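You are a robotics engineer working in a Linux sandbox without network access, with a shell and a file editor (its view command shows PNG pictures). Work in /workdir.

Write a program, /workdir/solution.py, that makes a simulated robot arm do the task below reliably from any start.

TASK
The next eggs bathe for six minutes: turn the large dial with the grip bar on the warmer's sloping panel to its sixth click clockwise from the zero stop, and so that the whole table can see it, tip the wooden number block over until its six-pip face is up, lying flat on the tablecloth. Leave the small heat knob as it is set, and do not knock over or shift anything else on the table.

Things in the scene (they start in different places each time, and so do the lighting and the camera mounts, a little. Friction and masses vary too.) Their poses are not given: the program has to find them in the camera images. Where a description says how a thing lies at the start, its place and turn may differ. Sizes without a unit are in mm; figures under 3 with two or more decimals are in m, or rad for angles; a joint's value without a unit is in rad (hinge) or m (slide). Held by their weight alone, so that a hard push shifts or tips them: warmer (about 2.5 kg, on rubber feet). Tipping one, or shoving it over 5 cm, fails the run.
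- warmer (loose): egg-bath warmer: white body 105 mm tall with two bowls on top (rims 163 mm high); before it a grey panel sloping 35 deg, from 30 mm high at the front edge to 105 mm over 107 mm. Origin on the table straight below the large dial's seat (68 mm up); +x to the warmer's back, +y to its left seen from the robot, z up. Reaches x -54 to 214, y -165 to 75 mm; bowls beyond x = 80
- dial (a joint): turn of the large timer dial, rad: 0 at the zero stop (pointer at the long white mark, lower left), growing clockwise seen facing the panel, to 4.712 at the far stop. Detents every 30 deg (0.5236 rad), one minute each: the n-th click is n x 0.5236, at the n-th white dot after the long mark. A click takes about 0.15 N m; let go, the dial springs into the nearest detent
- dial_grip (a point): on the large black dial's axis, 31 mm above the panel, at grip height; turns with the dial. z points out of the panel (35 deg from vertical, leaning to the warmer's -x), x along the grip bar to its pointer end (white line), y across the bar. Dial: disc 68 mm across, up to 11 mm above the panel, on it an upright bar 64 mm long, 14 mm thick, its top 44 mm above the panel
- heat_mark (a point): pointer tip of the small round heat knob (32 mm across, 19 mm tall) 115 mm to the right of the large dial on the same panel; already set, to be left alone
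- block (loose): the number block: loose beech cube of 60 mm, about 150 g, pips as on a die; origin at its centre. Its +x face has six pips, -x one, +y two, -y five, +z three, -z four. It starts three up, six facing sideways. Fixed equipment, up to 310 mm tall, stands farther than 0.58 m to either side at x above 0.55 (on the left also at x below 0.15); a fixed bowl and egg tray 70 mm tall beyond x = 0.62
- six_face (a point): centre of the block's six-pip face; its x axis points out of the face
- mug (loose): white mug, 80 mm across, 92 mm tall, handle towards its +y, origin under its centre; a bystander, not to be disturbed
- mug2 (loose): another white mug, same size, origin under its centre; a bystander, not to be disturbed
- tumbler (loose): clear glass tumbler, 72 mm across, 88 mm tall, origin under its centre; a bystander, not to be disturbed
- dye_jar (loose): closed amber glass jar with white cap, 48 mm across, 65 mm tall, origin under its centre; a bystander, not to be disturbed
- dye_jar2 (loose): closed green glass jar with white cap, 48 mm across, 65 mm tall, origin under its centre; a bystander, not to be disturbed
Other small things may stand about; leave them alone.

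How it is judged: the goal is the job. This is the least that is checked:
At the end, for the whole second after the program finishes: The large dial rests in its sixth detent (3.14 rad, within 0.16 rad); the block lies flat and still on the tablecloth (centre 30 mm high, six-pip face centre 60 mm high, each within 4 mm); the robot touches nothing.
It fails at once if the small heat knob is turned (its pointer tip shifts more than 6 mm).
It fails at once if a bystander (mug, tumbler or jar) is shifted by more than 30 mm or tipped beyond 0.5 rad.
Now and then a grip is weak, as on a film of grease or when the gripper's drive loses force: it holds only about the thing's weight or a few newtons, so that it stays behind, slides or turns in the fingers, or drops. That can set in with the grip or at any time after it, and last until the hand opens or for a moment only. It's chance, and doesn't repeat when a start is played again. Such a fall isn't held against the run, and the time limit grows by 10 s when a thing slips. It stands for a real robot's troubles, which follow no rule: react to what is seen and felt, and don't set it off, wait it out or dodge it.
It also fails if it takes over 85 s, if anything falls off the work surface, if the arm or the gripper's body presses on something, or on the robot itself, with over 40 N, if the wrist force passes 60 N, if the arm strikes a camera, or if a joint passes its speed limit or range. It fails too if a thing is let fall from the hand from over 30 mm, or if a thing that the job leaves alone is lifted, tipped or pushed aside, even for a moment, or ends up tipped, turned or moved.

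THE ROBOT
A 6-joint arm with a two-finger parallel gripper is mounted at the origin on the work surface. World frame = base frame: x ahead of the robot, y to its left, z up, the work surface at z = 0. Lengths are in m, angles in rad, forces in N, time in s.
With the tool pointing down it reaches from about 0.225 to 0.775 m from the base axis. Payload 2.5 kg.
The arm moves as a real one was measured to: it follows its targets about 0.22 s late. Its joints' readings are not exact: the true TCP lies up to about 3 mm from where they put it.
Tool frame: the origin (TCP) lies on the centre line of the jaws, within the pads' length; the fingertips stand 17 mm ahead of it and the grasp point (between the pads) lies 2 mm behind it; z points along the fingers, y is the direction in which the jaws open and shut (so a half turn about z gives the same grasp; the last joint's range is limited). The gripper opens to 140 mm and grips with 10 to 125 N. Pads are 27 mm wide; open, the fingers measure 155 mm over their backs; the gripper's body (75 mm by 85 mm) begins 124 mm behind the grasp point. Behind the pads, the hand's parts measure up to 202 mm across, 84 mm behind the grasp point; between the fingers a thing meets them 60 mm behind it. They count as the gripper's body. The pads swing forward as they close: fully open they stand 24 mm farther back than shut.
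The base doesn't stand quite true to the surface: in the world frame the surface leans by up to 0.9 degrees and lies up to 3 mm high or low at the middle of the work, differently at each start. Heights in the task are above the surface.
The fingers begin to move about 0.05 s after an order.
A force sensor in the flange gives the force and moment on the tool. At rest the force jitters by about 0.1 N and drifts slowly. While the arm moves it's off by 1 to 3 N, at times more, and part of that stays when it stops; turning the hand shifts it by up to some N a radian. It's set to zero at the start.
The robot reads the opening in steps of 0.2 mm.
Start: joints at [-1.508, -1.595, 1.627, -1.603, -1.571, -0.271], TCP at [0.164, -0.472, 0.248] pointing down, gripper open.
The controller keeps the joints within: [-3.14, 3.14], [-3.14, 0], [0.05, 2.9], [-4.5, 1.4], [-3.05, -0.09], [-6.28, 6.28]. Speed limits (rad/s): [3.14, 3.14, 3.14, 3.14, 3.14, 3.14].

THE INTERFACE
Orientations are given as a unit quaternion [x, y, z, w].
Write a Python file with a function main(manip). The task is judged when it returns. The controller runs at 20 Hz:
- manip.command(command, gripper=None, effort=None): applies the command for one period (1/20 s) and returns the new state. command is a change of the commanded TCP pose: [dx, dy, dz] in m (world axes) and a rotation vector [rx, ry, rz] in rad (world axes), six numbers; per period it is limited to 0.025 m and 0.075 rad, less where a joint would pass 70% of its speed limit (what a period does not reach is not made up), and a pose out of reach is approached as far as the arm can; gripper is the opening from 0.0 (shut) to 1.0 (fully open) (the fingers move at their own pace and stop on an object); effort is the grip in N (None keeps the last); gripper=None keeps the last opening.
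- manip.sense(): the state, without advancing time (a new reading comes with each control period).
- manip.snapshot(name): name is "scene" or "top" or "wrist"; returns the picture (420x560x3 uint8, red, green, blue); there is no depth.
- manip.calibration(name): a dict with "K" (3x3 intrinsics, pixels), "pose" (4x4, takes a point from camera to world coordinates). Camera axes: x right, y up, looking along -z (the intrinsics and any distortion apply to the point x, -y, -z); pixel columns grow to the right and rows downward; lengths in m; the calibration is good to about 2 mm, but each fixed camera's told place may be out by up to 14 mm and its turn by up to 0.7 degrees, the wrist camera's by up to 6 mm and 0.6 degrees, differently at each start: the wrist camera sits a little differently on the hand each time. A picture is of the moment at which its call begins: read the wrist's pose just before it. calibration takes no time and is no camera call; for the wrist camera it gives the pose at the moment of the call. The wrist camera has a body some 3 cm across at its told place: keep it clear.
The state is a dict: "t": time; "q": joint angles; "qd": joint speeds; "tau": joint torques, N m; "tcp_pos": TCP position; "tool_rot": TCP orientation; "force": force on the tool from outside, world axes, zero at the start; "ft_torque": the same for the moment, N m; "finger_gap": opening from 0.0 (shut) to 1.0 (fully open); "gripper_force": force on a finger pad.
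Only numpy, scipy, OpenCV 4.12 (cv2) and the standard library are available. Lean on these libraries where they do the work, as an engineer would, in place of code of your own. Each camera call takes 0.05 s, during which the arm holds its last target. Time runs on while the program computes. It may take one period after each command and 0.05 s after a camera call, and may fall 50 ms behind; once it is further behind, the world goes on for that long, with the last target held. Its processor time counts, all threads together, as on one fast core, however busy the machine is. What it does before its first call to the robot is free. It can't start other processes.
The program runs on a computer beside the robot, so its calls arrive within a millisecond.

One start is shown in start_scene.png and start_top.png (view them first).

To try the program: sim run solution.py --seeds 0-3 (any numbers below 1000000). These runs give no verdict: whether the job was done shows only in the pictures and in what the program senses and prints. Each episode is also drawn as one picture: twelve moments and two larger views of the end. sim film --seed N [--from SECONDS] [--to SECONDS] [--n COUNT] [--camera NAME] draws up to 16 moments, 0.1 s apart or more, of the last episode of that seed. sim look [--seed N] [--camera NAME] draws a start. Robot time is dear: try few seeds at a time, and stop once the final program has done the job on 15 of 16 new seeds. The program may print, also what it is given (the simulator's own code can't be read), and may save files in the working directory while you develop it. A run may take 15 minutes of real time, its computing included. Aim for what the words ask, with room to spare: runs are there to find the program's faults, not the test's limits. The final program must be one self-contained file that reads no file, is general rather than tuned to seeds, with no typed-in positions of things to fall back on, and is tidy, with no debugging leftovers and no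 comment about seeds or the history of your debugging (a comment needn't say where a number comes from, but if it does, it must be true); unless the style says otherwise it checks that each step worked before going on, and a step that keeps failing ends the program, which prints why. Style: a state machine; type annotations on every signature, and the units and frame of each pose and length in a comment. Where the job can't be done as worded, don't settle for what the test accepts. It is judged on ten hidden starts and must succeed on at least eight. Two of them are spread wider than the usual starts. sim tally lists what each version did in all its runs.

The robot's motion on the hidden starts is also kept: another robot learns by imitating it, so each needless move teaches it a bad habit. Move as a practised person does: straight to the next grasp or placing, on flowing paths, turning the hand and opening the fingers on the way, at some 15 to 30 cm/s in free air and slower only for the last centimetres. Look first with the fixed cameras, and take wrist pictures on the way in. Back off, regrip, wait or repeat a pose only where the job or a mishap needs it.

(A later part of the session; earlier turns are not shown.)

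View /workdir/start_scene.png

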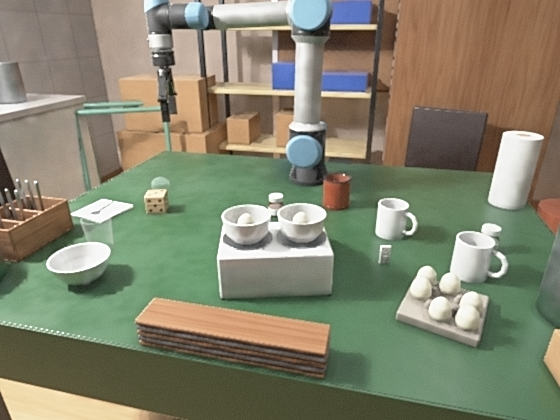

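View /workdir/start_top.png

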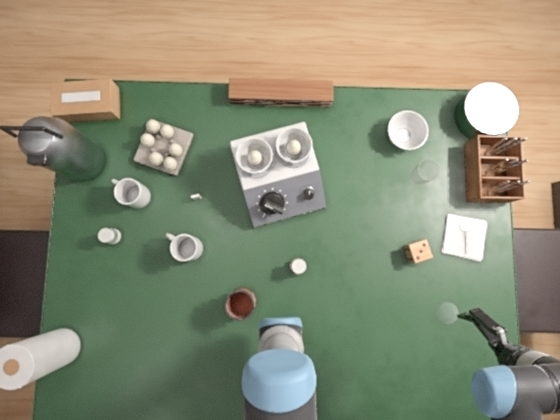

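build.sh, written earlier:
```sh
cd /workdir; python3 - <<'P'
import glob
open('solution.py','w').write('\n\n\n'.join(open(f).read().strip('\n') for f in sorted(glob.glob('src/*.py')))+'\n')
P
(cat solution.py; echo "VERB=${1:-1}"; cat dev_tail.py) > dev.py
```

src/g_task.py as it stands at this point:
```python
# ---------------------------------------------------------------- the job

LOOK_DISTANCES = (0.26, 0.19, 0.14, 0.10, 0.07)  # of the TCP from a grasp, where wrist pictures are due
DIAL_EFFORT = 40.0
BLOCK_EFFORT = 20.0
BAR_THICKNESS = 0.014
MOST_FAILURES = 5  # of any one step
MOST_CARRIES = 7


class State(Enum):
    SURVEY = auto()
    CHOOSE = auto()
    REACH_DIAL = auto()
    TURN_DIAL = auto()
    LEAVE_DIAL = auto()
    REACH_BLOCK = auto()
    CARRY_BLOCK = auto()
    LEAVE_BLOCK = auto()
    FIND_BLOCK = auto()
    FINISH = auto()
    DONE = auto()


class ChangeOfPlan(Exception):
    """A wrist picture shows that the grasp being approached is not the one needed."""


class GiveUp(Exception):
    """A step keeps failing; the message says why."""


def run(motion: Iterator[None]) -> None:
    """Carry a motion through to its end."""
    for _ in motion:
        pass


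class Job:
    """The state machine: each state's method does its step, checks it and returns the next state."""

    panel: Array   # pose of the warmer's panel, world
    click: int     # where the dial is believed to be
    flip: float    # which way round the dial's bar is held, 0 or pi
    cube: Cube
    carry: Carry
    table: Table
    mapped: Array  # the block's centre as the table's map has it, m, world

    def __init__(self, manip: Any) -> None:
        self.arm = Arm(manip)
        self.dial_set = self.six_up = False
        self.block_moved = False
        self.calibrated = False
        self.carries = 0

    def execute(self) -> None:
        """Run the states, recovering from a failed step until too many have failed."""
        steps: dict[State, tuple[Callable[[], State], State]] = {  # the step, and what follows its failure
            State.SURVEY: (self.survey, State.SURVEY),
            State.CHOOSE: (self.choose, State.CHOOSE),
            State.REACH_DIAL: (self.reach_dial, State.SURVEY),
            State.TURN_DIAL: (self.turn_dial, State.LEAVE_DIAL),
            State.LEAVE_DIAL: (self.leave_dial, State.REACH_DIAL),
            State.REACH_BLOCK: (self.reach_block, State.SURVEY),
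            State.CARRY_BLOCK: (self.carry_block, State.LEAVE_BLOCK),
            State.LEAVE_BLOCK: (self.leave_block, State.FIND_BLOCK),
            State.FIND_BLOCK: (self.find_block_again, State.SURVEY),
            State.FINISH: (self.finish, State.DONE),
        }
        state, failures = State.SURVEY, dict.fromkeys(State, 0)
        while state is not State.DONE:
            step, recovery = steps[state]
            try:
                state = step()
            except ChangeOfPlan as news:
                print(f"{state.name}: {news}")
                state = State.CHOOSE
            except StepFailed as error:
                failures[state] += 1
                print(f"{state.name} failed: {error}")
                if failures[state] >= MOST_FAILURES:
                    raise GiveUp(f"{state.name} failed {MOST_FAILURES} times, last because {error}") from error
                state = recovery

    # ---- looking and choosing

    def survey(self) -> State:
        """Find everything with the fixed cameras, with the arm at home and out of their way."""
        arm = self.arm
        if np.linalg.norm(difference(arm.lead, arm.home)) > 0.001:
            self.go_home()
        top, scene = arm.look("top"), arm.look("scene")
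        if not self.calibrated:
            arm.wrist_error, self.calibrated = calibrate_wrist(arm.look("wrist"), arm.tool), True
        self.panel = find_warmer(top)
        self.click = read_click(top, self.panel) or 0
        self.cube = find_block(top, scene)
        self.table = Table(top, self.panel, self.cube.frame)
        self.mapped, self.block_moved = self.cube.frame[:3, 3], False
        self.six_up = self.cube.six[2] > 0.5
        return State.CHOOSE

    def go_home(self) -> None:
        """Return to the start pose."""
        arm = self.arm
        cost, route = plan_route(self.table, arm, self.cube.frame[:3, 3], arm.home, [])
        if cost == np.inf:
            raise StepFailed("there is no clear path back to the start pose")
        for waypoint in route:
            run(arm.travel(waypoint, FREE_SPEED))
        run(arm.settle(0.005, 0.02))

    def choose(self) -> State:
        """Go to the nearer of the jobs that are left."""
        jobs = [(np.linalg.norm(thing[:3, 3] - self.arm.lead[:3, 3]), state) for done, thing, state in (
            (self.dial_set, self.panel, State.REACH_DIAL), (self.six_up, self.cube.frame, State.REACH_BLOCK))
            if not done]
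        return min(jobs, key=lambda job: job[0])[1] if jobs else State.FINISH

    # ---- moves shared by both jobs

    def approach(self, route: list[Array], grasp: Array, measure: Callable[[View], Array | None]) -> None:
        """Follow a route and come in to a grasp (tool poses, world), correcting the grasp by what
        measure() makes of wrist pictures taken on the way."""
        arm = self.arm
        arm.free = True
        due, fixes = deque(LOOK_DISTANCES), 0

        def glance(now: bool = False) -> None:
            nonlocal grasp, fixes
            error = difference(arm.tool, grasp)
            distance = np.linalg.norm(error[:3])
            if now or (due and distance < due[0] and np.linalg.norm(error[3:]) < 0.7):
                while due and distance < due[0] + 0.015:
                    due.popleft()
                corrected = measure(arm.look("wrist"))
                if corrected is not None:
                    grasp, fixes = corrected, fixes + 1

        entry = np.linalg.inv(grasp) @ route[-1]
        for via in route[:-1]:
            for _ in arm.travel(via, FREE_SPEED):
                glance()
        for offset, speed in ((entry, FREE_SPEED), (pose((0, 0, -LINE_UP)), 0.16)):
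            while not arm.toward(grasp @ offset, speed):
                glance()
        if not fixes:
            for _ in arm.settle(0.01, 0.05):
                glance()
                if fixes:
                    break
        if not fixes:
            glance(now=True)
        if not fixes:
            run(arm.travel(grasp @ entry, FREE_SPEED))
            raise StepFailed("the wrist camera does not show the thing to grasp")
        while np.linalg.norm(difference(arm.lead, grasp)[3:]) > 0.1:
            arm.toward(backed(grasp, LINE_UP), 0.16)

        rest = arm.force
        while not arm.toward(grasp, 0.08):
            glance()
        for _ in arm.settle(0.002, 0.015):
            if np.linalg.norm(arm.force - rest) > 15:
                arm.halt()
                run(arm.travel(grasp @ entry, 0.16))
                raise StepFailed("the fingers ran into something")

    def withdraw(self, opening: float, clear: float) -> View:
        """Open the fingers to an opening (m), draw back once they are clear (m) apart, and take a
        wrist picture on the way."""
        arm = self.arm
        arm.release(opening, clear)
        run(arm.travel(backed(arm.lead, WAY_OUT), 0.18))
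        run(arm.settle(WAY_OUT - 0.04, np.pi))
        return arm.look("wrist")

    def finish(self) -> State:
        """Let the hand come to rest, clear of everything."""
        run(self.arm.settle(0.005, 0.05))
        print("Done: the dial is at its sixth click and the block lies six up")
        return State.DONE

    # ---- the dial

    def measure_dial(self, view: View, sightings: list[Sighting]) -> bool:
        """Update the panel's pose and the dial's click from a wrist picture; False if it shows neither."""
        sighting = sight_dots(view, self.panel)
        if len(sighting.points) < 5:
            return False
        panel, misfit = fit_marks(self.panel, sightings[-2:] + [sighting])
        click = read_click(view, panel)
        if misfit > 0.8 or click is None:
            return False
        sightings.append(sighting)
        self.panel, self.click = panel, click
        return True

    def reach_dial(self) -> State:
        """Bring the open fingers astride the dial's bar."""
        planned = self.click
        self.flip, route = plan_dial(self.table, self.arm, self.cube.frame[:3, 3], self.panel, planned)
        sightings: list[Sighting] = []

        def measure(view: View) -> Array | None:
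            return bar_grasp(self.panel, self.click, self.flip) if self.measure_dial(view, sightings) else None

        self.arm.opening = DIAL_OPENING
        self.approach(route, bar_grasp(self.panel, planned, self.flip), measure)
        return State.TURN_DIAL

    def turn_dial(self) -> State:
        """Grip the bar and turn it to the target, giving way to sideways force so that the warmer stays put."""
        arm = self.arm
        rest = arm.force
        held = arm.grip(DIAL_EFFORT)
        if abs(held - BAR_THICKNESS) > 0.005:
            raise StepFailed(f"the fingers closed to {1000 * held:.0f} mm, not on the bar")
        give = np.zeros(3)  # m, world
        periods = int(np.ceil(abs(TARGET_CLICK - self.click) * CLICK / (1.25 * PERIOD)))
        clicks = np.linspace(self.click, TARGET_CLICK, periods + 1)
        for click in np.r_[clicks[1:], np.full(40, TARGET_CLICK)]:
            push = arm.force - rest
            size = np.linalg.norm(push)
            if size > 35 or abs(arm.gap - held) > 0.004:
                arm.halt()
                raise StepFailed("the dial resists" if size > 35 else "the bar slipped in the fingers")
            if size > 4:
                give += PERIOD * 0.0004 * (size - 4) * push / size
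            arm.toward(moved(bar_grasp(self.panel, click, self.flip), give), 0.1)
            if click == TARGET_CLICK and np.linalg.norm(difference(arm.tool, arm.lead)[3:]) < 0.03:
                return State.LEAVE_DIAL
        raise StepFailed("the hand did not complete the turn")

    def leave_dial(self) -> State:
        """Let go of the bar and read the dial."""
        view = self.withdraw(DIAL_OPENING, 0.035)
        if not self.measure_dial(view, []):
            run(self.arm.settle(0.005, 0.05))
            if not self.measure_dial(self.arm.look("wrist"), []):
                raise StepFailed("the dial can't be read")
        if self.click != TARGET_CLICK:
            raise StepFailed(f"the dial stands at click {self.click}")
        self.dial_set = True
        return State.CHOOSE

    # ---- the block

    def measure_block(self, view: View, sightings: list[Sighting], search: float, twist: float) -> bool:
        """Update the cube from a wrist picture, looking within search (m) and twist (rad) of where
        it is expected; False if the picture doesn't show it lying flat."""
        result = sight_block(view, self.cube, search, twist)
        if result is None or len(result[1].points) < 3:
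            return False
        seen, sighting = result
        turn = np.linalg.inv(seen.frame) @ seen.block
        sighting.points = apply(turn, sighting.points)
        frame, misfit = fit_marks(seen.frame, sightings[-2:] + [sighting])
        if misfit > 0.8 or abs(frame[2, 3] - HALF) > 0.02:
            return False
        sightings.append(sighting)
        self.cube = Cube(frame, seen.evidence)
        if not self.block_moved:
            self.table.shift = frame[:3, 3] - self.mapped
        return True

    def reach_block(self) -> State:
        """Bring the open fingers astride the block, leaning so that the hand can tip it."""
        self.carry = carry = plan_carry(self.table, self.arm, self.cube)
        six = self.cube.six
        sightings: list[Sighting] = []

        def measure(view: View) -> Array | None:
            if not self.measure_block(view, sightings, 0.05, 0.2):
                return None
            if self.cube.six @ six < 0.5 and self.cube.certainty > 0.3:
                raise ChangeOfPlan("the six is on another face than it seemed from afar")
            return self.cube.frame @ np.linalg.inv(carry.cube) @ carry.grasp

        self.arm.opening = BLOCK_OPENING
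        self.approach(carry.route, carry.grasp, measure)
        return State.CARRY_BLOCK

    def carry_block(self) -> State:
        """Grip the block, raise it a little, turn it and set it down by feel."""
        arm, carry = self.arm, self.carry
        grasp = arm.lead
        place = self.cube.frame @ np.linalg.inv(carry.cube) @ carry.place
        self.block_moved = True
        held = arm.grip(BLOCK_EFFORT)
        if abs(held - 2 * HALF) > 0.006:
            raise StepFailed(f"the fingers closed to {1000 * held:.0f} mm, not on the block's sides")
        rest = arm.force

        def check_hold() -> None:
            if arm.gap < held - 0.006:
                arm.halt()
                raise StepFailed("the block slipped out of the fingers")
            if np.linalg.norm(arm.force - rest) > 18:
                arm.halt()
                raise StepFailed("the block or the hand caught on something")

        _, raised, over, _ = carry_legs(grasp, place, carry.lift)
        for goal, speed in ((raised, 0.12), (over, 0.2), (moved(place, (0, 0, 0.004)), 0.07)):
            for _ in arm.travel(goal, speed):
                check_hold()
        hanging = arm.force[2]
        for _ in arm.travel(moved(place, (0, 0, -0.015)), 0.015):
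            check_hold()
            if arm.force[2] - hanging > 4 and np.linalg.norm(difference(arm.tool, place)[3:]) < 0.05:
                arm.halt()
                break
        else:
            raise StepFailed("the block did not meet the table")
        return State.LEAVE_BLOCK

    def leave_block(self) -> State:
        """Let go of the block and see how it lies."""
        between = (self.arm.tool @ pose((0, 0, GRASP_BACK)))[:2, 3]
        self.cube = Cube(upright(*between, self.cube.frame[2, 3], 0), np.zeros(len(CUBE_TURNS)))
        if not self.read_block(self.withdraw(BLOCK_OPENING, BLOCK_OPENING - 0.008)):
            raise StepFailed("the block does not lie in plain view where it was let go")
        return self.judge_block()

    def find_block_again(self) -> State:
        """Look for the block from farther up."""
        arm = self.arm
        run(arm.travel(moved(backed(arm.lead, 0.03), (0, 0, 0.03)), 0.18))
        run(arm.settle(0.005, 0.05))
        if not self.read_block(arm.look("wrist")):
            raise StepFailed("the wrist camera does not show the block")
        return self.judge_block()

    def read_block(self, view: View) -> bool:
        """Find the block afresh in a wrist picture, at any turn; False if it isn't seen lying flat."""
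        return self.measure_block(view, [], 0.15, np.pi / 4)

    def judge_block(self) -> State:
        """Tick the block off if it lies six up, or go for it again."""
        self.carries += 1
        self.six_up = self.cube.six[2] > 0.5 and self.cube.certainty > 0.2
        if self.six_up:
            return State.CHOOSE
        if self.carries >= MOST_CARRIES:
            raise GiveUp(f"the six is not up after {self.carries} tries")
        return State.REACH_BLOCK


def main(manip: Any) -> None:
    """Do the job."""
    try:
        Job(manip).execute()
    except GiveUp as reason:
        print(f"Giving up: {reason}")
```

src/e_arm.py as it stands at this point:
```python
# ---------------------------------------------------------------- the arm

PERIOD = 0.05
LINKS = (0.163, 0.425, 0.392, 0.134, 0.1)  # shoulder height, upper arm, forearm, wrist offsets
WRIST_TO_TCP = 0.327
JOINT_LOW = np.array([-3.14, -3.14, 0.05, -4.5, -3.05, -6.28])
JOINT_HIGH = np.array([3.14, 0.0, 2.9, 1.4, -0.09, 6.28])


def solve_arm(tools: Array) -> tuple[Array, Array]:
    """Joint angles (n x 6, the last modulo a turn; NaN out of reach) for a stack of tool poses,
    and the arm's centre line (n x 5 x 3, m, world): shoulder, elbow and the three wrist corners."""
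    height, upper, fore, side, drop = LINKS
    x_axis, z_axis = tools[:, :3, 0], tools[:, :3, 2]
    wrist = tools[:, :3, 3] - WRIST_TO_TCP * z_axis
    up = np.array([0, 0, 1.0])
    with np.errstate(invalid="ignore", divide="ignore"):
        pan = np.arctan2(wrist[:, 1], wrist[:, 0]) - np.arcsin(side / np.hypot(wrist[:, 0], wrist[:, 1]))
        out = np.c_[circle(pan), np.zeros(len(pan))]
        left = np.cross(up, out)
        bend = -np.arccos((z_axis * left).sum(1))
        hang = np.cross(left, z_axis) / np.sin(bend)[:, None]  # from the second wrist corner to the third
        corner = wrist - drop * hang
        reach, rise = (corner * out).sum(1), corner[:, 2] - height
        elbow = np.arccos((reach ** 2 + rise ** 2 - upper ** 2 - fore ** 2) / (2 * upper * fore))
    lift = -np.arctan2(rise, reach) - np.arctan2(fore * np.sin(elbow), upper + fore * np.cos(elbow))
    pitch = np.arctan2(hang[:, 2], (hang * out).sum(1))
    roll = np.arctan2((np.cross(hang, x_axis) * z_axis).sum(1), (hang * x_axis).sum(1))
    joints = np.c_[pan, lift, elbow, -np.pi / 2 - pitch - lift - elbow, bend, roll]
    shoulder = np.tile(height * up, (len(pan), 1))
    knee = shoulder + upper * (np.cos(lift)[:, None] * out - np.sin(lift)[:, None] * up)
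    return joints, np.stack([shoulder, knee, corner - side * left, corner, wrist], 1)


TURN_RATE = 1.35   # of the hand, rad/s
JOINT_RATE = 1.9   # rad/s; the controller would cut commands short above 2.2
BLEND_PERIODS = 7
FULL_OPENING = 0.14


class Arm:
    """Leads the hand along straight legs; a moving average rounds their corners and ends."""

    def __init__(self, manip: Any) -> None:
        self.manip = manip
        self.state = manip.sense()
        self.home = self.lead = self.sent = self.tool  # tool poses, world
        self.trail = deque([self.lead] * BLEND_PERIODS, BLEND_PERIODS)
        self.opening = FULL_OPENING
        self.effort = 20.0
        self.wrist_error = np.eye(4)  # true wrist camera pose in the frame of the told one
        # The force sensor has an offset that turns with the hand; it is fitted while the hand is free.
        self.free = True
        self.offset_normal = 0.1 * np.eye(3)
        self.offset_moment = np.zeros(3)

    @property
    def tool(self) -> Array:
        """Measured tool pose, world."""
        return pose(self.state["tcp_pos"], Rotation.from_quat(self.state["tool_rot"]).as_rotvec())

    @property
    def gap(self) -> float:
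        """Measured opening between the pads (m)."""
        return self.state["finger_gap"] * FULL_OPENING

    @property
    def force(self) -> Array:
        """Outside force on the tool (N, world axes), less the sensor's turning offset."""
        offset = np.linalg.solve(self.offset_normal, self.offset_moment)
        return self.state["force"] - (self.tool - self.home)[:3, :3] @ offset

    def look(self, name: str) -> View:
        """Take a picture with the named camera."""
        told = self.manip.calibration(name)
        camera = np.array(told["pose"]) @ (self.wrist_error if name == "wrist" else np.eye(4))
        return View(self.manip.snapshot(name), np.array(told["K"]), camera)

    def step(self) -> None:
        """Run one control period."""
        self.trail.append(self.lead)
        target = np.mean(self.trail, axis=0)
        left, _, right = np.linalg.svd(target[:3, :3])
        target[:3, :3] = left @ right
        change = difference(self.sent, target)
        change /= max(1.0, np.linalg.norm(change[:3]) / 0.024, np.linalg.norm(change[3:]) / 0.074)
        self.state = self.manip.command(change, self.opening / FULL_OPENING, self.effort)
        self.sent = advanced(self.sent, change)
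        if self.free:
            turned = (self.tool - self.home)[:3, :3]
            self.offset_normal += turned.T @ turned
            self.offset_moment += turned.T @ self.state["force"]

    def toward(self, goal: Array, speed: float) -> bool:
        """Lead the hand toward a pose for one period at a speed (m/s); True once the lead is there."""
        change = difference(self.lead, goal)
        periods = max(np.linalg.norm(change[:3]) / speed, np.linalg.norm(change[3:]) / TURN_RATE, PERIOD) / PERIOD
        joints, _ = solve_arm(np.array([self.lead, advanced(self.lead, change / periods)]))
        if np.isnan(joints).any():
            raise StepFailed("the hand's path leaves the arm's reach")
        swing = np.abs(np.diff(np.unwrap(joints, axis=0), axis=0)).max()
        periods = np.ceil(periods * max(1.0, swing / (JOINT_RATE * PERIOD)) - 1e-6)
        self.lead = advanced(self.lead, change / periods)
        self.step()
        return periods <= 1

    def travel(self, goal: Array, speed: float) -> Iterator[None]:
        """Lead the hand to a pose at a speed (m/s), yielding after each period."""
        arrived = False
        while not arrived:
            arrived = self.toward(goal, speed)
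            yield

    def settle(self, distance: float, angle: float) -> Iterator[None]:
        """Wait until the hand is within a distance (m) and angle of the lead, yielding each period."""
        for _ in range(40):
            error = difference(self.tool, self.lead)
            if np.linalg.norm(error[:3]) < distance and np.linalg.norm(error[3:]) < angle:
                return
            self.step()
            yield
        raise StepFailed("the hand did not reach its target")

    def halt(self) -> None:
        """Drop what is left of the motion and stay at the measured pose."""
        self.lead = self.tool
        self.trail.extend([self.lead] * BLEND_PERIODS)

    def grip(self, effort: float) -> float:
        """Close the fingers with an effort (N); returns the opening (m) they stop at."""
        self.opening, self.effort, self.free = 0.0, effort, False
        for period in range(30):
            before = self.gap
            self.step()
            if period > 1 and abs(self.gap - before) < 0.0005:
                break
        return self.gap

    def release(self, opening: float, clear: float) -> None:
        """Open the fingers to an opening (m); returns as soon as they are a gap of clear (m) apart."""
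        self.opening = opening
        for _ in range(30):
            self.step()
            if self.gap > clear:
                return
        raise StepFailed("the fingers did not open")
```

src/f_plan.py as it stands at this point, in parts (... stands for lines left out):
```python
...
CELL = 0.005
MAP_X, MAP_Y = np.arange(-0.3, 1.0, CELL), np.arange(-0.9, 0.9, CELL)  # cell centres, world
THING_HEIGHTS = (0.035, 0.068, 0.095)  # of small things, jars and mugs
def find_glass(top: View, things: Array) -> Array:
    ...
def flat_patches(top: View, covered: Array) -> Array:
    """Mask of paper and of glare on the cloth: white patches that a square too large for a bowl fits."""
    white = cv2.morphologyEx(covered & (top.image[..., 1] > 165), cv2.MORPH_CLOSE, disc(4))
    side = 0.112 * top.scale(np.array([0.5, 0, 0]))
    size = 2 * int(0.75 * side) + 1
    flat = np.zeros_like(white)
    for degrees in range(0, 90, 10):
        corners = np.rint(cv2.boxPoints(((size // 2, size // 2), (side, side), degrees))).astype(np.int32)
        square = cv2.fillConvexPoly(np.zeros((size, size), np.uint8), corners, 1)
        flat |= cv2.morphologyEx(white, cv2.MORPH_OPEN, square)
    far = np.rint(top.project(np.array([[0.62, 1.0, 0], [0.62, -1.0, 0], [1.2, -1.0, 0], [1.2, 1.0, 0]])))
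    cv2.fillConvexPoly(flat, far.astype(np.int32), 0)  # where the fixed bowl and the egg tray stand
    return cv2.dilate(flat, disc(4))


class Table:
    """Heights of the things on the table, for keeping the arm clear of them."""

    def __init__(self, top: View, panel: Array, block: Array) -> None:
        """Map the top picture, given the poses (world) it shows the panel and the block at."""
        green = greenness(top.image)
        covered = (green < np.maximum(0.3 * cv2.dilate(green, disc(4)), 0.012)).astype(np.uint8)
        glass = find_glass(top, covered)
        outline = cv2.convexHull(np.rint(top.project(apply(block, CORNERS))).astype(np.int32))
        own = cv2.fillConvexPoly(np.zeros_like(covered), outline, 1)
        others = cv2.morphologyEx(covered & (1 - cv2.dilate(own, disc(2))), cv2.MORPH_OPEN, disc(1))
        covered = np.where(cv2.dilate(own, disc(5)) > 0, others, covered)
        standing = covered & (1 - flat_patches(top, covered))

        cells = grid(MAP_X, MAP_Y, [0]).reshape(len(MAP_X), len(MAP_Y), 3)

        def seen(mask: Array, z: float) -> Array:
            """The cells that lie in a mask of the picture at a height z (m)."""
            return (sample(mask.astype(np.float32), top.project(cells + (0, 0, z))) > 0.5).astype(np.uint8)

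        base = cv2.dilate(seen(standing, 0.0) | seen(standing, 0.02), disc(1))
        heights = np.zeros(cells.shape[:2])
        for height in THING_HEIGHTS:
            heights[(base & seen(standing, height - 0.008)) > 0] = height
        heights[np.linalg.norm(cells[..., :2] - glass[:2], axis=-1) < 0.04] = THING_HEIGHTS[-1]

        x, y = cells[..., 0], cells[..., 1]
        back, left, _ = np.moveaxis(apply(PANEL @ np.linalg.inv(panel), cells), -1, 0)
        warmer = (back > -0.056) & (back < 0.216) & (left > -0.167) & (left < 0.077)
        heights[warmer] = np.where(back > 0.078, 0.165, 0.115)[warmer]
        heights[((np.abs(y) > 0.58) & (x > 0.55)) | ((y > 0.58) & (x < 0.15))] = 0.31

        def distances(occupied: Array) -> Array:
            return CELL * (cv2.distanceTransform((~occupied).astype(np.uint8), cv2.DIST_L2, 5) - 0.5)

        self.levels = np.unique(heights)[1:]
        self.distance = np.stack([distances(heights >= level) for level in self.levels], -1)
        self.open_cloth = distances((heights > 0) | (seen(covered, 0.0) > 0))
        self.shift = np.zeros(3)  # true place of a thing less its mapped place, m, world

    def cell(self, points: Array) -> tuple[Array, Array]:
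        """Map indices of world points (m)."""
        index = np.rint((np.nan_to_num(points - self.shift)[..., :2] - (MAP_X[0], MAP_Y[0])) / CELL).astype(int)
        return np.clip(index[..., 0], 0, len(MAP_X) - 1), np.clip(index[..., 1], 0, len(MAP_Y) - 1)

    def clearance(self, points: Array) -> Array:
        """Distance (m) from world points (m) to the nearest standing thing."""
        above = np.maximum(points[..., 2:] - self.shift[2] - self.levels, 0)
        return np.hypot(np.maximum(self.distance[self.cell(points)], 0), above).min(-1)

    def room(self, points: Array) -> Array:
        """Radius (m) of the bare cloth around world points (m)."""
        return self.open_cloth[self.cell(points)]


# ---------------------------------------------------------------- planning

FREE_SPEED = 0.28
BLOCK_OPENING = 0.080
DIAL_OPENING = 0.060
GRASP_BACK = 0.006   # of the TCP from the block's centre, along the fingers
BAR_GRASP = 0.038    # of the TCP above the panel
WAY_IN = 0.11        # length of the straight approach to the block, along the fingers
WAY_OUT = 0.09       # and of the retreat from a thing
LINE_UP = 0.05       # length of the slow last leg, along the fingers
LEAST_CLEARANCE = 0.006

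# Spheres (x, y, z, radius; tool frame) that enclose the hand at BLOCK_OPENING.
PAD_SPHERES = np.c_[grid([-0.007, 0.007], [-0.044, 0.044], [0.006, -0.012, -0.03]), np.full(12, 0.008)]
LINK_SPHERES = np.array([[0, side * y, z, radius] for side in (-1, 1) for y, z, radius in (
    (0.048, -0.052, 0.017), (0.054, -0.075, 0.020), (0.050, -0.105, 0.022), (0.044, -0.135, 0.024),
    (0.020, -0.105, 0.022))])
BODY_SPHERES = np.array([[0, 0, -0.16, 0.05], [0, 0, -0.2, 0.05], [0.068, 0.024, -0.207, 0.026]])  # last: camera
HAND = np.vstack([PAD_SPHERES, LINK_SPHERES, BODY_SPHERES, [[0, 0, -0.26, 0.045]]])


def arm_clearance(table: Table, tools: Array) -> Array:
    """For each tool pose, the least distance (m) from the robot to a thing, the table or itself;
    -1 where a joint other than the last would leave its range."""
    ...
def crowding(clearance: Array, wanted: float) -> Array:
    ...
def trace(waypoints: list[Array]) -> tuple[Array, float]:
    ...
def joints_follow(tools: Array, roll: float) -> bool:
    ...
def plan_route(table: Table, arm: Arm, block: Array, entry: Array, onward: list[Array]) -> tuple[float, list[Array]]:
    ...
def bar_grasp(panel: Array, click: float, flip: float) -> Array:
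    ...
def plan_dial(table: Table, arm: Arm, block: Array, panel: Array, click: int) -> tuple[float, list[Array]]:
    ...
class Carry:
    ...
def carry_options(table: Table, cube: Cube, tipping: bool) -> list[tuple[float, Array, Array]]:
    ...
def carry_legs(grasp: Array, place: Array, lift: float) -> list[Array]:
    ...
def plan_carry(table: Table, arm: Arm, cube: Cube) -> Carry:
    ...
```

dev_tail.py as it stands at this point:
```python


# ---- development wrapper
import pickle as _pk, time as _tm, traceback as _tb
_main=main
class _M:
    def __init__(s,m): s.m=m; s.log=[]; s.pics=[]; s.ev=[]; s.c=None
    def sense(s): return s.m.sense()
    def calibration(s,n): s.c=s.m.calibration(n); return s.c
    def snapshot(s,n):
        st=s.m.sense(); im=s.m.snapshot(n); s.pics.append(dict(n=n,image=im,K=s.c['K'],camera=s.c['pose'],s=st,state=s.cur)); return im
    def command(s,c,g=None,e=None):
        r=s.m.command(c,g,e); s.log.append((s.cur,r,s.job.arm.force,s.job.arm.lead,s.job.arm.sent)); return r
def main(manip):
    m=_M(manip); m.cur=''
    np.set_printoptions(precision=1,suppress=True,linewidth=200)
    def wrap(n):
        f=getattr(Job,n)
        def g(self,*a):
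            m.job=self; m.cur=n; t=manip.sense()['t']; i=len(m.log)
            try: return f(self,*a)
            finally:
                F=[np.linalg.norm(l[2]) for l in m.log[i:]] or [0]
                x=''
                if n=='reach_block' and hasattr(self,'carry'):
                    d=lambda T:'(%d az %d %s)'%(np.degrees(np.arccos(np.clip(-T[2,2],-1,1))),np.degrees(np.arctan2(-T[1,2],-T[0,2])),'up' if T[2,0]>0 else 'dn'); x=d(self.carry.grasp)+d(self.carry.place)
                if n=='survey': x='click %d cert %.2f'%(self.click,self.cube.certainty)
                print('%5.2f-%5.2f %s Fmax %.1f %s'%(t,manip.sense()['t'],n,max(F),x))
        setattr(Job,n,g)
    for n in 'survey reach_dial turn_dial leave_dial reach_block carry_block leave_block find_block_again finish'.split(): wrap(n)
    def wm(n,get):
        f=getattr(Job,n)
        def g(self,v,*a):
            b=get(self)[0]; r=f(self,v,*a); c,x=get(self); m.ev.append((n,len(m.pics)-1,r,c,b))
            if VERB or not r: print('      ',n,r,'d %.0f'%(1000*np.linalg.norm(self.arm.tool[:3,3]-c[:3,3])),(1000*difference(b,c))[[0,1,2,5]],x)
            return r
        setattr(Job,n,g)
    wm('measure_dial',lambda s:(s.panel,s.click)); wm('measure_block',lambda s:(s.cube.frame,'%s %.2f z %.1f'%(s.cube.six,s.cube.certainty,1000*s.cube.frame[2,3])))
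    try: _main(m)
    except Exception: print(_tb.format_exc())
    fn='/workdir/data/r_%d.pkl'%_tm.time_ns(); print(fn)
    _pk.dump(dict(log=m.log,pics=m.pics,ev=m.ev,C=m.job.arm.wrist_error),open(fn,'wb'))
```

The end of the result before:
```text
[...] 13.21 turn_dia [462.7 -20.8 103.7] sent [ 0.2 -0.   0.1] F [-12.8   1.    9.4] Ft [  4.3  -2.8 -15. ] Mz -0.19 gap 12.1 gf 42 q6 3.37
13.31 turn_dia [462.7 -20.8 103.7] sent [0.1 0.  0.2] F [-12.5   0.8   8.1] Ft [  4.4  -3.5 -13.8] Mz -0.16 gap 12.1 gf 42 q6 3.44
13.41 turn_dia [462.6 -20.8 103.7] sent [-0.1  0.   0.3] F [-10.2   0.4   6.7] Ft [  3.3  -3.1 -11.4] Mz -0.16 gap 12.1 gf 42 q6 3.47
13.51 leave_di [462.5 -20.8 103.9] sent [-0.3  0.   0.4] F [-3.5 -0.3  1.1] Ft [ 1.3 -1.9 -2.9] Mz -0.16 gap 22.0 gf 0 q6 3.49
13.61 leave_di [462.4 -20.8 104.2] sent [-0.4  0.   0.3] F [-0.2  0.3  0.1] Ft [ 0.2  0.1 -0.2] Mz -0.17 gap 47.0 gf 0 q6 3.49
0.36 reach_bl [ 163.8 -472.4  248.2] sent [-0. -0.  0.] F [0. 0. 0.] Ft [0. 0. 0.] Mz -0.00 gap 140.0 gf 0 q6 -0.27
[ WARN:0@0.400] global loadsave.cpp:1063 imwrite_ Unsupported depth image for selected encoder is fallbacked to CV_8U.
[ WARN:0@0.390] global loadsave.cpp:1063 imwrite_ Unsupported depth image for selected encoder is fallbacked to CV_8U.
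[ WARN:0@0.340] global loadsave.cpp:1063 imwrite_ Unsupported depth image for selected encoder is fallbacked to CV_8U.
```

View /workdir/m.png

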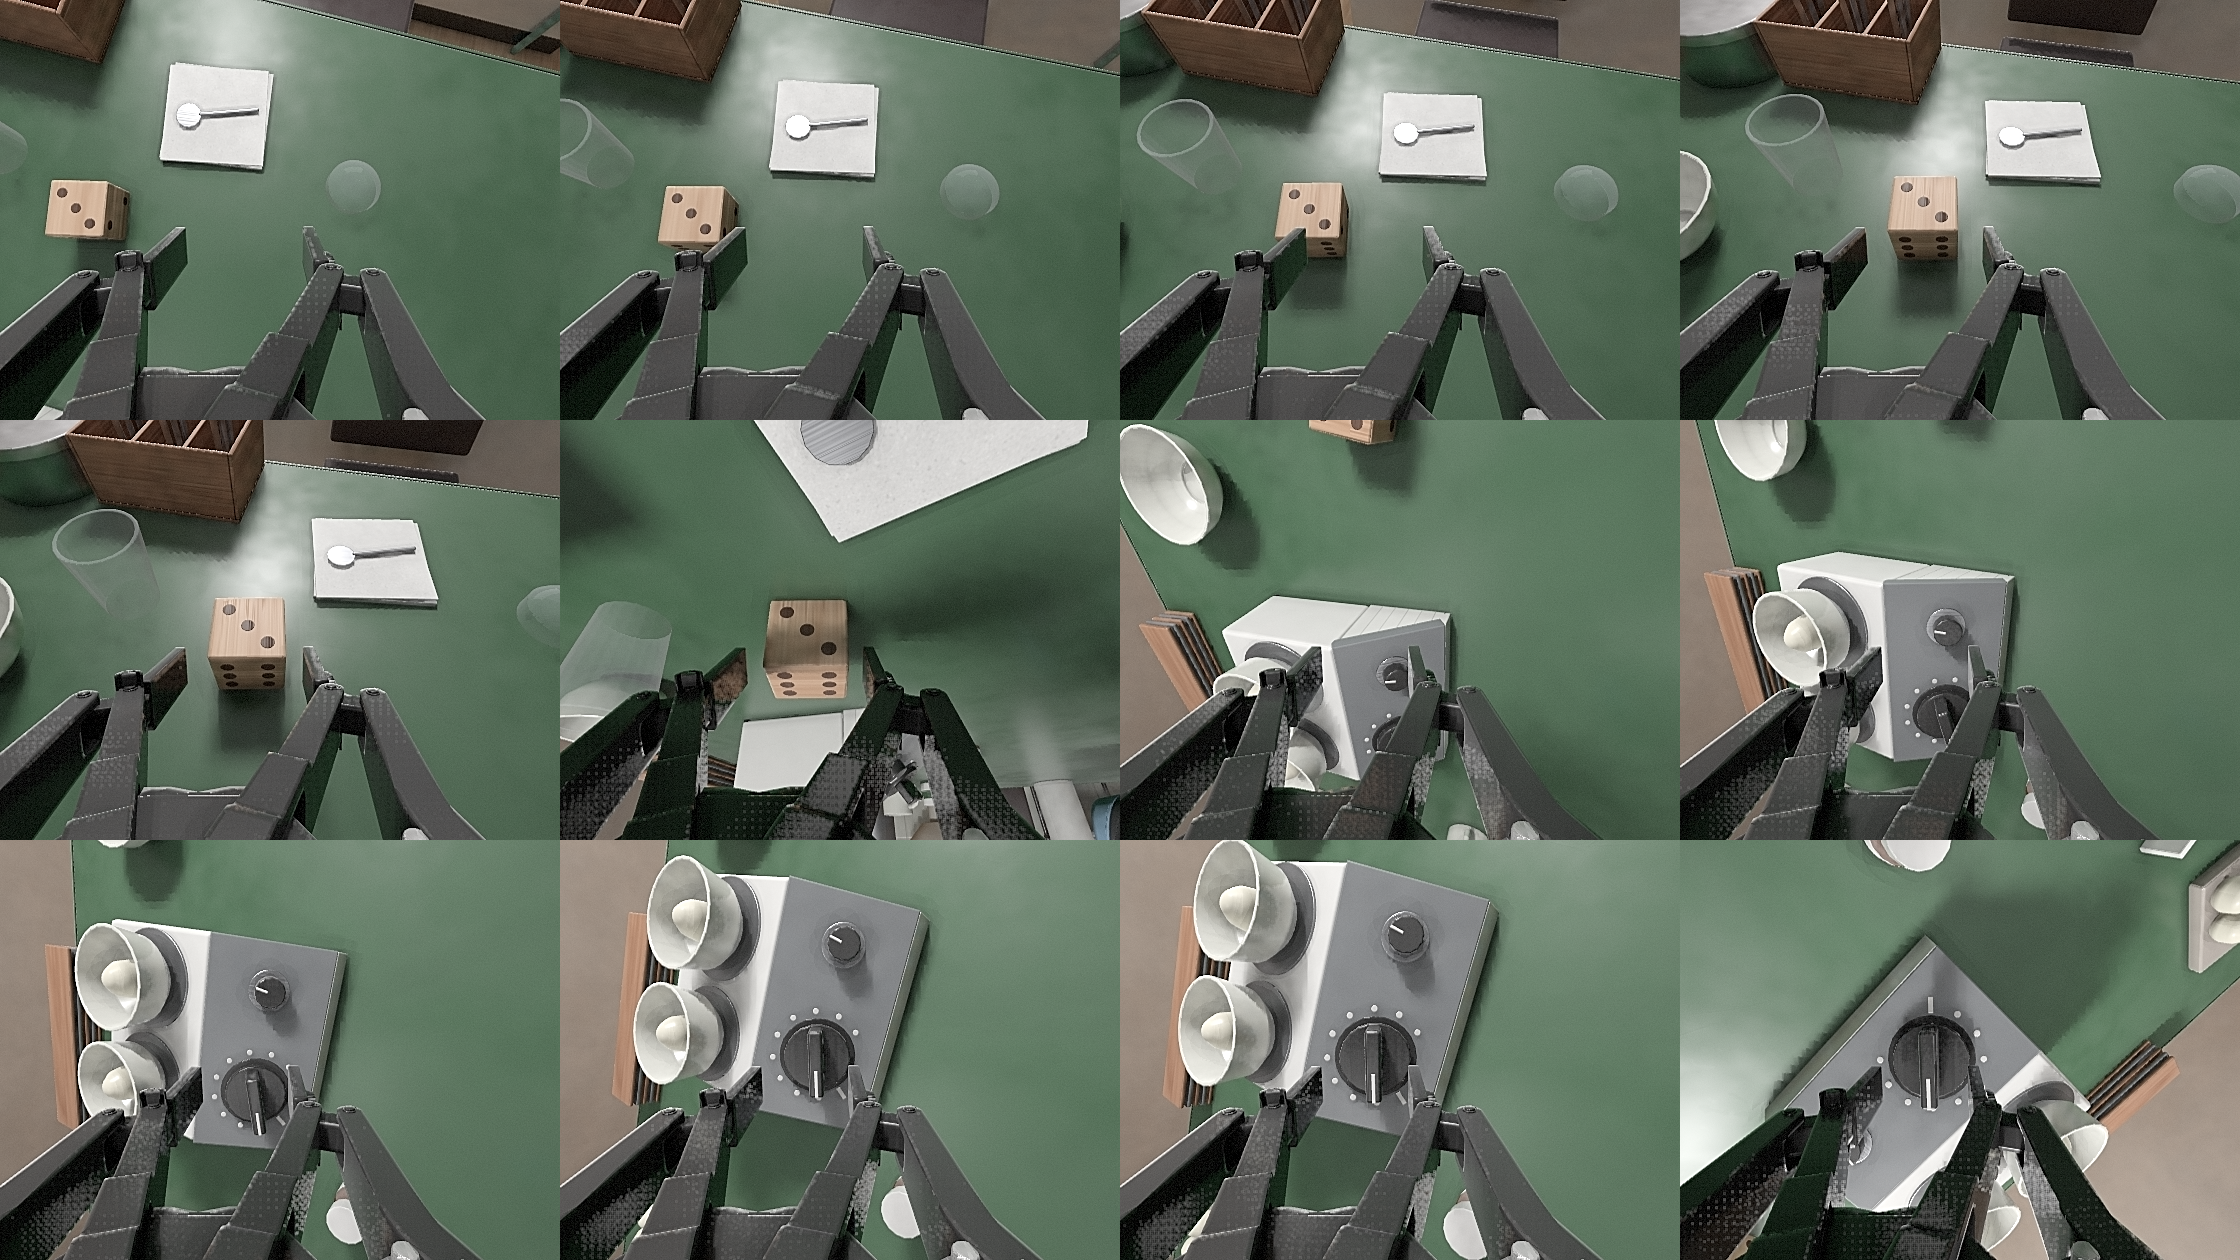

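```bash
cd /workdir; python3 - <<'E'
s=open('src/g_task.py').read()
def R(a,b):
    global s
    assert s.count(a)==1,a
    s=s.replace(a,b)
R('''            push = arm.force - rest
            size = np.linalg.norm(push)
            if size > 35 or abs(arm.gap - held) > 0.004:
                arm.halt()
                raise StepFailed("the dial resists" if size > 35 else "the bar slipped in the fingers")
            if size > 4:
                give += PERIOD * 0.0004 * (size - 4) * push / size
''','''            push = arm.force - rest
            if abs(arm.gap - held) > 0.005:
                arm.halt()
                raise StepFailed("the bar slipped in the fingers")
            if np.linalg.norm(push) > 35:
                arm.halt()
                raise StepFailed("the dial resists")
            sideways = push - (push @ axis) * axis
            give += PERIOD * GIVE_RATE * sideways * max(1 - 3.0 / (np.linalg.norm(sideways) + 1e-9), 0)
''')
R("        give = np.zeros(3)  # m, world\n","        axis, give = self.panel[:3, 2], np.zeros(3)  # the dial's axis and the hand's offset from it (m), world\n")
R("DIAL_EFFORT = 40.0\n","DIAL_EFFORT = 30.0\nGIVE_RATE = 0.0002  # m/s for each N of sideways force on the dial\n")
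R('''if now or (due and distance < due[0] and np.linalg.norm(error[3:]) < 0.7):''','''if now or (due and distance < due[0] and arm.sees(grasp[:3, 3])):''')
R('''            error = difference(arm.tool, grasp)
            distance = np.linalg.norm(error[:3])
''','''            distance = np.linalg.norm(grasp[:3, 3] - arm.tool[:3, 3])
''')
R('''        place = self.cube.frame @ np.linalg.inv(carry.cube) @ carry.place
''','''        place = moved(carry.place, (self.cube.frame - carry.cube)[:3, 3])
''')
R('''            return self.cube.frame @ np.linalg.inv(carry.cube) @ carry.grasp
''','''            grasp = self.cube.frame @ np.linalg.inv(carry.cube) @ carry.grasp
            if arm_clearance(self.table, grasp[None])[0] < LEAST_CLEARANCE - 0.002:
                raise ChangeOfPlan("the grasp is tighter than it seemed from afar")
            return grasp
''')
a=s.index("        for goal, speed in ((raised");b=s.index("    def leave_block")
s=s[:a]+'''        for goal, speed in ((raised, 0.12), (over, 0.2)):
            for _ in arm.travel(goal, speed):
                check_hold()
        hanging = arm.force[2]
        for height, speed in ((0.003, 0.07), (-0.015, 0.012)):
            for _ in arm.travel(moved(place, (0, 0, height)), speed):
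                if arm.force[2] - hanging > 5:
                    arm.halt()
                    return State.LEAVE_BLOCK
                check_hold()
        raise StepFailed("the block did not meet the table")

'''+s[b:]
R('''            return bar_grasp(self.panel, self.click, self.flip) if self.measure_dial(view, sightings) else None
''','''            if not self.measure_dial(view, sightings):
                return None
            if self.click == TARGET_CLICK:
                self.dial_set = True
                raise ChangeOfPlan("the dial is at its target already")
            return bar_grasp(self.panel, self.click, self.flip)
''')
R("self.withdraw(DIAL_OPENING, 0.035)","self.withdraw(DIAL_OPENING, 0.045)")
open('src/g_task.py','w').write(s)
s=open('src/e_arm.py').read()
R('''    def step(self)''','''    def sees(self, point: Array) -> bool:
        """Whether the wrist camera has a view of a world point (m), beyond or between the fingertips."""
        x, y, z = apply(np.linalg.inv(self.tool), point[None])[0] - WRIST_CAMERA
        if z < 0.1:
            return False
        x, y, _ = WRIST_CAMERA + np.array([x, y, z]) * (0.01 - WRIST_CAMERA[2]) / z  # in the fingertips' plane
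        return bool((0.035 < x < 0.11 and abs(y) < 0.11) or (0 < x < 0.11 and abs(y) < 0.3 * self.gap))

    def step(self)''')
R("FULL_OPENING = 0.14\n","FULL_OPENING = 0.14\nWRIST_CAMERA = np.array([0.068, 0.024, -0.207])  # tool frame\n")
open('src/e_arm.py','w').write(s)
s=open('src/f_plan.py').read()
R("[0.068, 0.024, -0.207, 0.026]])  # last: camera","[*WRIST_CAMERA, 0.026]])")
open('src/f_plan.py','w').write(s)
E
sed -i 's/r=s.m.command(c,g,e); s.log/r=s.m.command(c,g,e); s.job.arm.state=r; s.log/' dev_tail.py
sh build.sh; sim run dev.py --seeds 11-14
```

```text
seed 11: ran (16.5 s, 0.15 s of it while the program computed)
  peaks (forces smoothed over 0.04 s; joint_speed as a share of its limit): {'wrist_N': 11.48, 'joint_speed': 0.58}
  printed:
     0.00- 0.30 survey Fmax 0.0 click 1 cert 0.86
           measure_dial True d 125 [15.2 -0.4 -2.4 12.5] 1
     0.30- 3.85 reach_dial Fmax 2.5 
     3.85- 6.75 turn_dial Fmax 16.2 
           measure_dial True d 78 [-0.9  0.1  3.5 -1. ] 6
     6.75- 7.60 leave_dial Fmax 4.6 
           measure_block True d 174 [ 17.6   5.9  -4.6 -38.8] [1. 0. 0.] 1.18 z 25.4
           measure_block True d 140 [0.1 0.2 1.5 1.5] [1. 0. 0.] 1.61 z 27.0
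           measure_block True d 97 [  0.4  -0.3   1.2 -23. ] [1. 0. 0.] 2.66 z 28.1
           measure_block True d 77 [-0.5 -1.4 -1.5 10.7] [1. 0. 0.] 3.51 z 26.6
     7.60-11.40 reach_block Fmax 3.0 (24 az 56 dn)(65 az -94 up)
    11.40-14.05 carry_block Fmax 8.1 
           measure_block True d 48 [  0.   -1.5   0.7 -62.6] [0. 0. 1.] 0.85 z 27.3
    14.05-14.85 leave_block Fmax 11.5 
    Done: the dial is at its sixth click and the block lies six up
    14.85-15.20 finish Fmax 1.6 
    /workdir/data/r_1799224117906128781.pkl
seed 12: ran (16.61 s, 0.21 s of it while the program computed)
  peaks (forces smoothed over 0.04 s; joint_speed as a share of its limit): {'wrist_N': 17.19, 'joint_speed': 0.42}
  printed:
     0.00- 0.29 survey Fmax 0.0 click 1 cert 0.38
           measure_block True d 130 [  1.2  -8.3   3.  -40. ] [1. 0. 0.] 1.05 z 33.0
           measure_block True d 102 [ 1.2  0.8  2.  -5.6] [1. 0. 0.] 1.61 z 35.0
           measure_block False d 72 [0. 0. 0. 0.] [1. 0. 0.] 1.61 z 35.0
     0.29- 3.91 reach_block Fmax 3.2 (65 az 44 dn)(24 az -136 up)
     3.91- 6.51 carry_block Fmax 9.4 
           measure_block True d 51 [  0.   -0.2  -1.2 765.4] [0. 0. 1.] 0.49 z 33.8
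     6.51- 7.31 leave_block Fmax 16.4 
           measure_dial True d 190 [ -3.3 -10.6  -0.2  28.7] 1
           measure_dial True d 166 [ 0.  -0.   0.5  0.4] 1
           measure_dial True d 133 [0.1 0.1 0.3 0.2] 1
           measure_dial True d 103 [0.3 0.3 0.5 1. ] 1
     7.31-11.16 reach_dial Fmax 2.1 
    11.16-14.11 turn_dial Fmax 18.1 
           measure_dial True d 83 [ 1.1  1.3 -0.5  1. ] 6
    14.11-14.96 leave_dial Fmax 8.5 
    Done: the dial is at its sixth click and the block lies six up
    14.96-15.31 finish Fmax 1.5 
    /workdir/data/r_1799224114588247413.pkl
seed 13: ran (16.07 s, 0.17 s of it while the program computed)
  peaks (forces smoothed over 0.04 s; joint_speed as a share of its limit): {'wrist_N': 18.88, 'joint_speed': 0.41}
  printed:
     0.00- 0.33 survey Fmax 0.0 click 1 cert 0.04
           measure_block True d 252 [-10.2  -4.9  -1.3  -7.5] [1. 0. 0.] 0.56 z 28.7
           measure_block True d 189 [ 0.1  0.1 -0.2 -0.8] [1. 0. 0.] 0.55 z 28.5
           measure_block True d 139 [ 0.  -0.2  0.2  0.1] [1. 0. 0.] 0.85 z 28.7
           measure_block True d 105 [ 0.3 -0.3  0.2 -2.1] [1. 0. 0.] 2.08 z 28.9
           measure_block True d 72 [ 0.3 -0.2  0.2  5.4] [1. 0. 0.] 2.80 z 29.1
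     0.33- 3.58 reach_block Fmax 3.2 (35 az 36 dn)(55 az -144 up)
     3.58- 6.12 carry_block Fmax 14.5 
           measure_block True d 50 [  0.3  -0.5   1.3 628.1] [0. 0. 1.] 0.76 z 30.4
     6.12- 6.92 leave_block Fmax 22.4 
           measure_dial True d 271 [-12.   -7.6   1.1  12.6] 1
           measure_dial True d 219 [ 0.2  0.1 -0.4 -0.3] 1
           measure_dial True d 171 [ 0.3  0.  -0.3  0.9] 1
           measure_dial True d 135 [ 0.3 -0.1 -0.1  1.1] 1
           measure_dial True d 105 [ 0.1 -0.1  0.1  0.9] 1
     6.92-10.68 reach_dial Fmax 8.0 
    10.68-13.57 turn_dial Fmax 11.8 
           measure_dial True d 83 [ 0.5 -2.  -0.9 -1. ] 6
    13.57-14.43 leave_dial Fmax 11.4 
    Done: the dial is at its sixth click and the block lies six up
    14.43-14.78 finish Fmax 1.7 
    /workdir/data/r_1799224116513217711.pkl
seed 14: ran (21.57 s, 0.12 s of it while the program computed)
  peaks (forces smoothed over 0.04 s; joint_speed as a share of its limit): {'wrist_N': 15.63, 'joint_speed': 0.55}
  printed:
     0.00- 0.28 survey Fmax 0.0 click 1 cert 0.77
           measure_dial True d 165 [  4.1 -12.4   2.4   0.8] 1
           measure_dial True d 131 [ 0.7 -0.  -0.6 -1.5] 1
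           measure_dial True d 103 [ 0.2 -0.  -0.2  0.1] 1
     0.28- 4.08 reach_dial Fmax 1.9 
     4.08- 6.97 turn_dial Fmax 19.9 
           measure_dial True d 81 [-0.6  0.6  0.1 -2.7] 6
     6.97- 7.83 leave_dial Fmax 6.3 
           measure_block True d 247 [  3.9 -12.6  -1.8  43.4] [0. 1. 0.] 1.36 z 28.2
           measure_block True d 128 [ 1.2  1.  -2.6 -1.6] [0. 1. 0.] 1.42 z 25.6
           measure_block True d 96 [ 0.2  0.1 -0.2 -1.6] [0. 1. 0.] 1.43 z 25.4
           measure_block True d 72 [-0.4  0.   1.9  2.5] [0. 1. 0.] 1.45 z 27.2
     7.83-11.22 reach_block Fmax 2.0 (0 az -164 dn)(0 az -164 dn)
    11.22-12.88 carry_block Fmax 15.9 
           measure_block True d 48 [  0.    0.6   1.6 279.4] [0. 1. 0.] 0.03 z 28.8
    12.88-13.68 leave_block Fmax 18.8 
           measure_block True d 65 [ 0.2 -0.  -0.9 -3.2] [0. 1. 0.] 0.03 z 27.9
    13.68-16.57 reach_block Fmax 1.8 (44 az 106 dn)(45 az -73 up)
    16.57-19.12 carry_block Fmax 9.8 
           measure_block True d 51 [  0.1   0.5  -0.3 288.6] [0. 0. 1.] 0.68 z 27.6
    19.12-19.93 leave_block Fmax 16.1 
    Done: the dial is at its sixth click and the block lies six up
    19.93-20.27 finish Fmax 1.6 
    /workdir/data/r_1799224119520273046.pkl
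seed 11 drawn, picture: /workdir/pics/film_30_11.png
seed 12 drawn, picture: /workdir/pics/film_30_12.png
seed 13 drawn, picture: /workdir/pics/film_30_13.png
seed 14 drawn, picture: /workdir/pics/film_30_14.png
4 run
```

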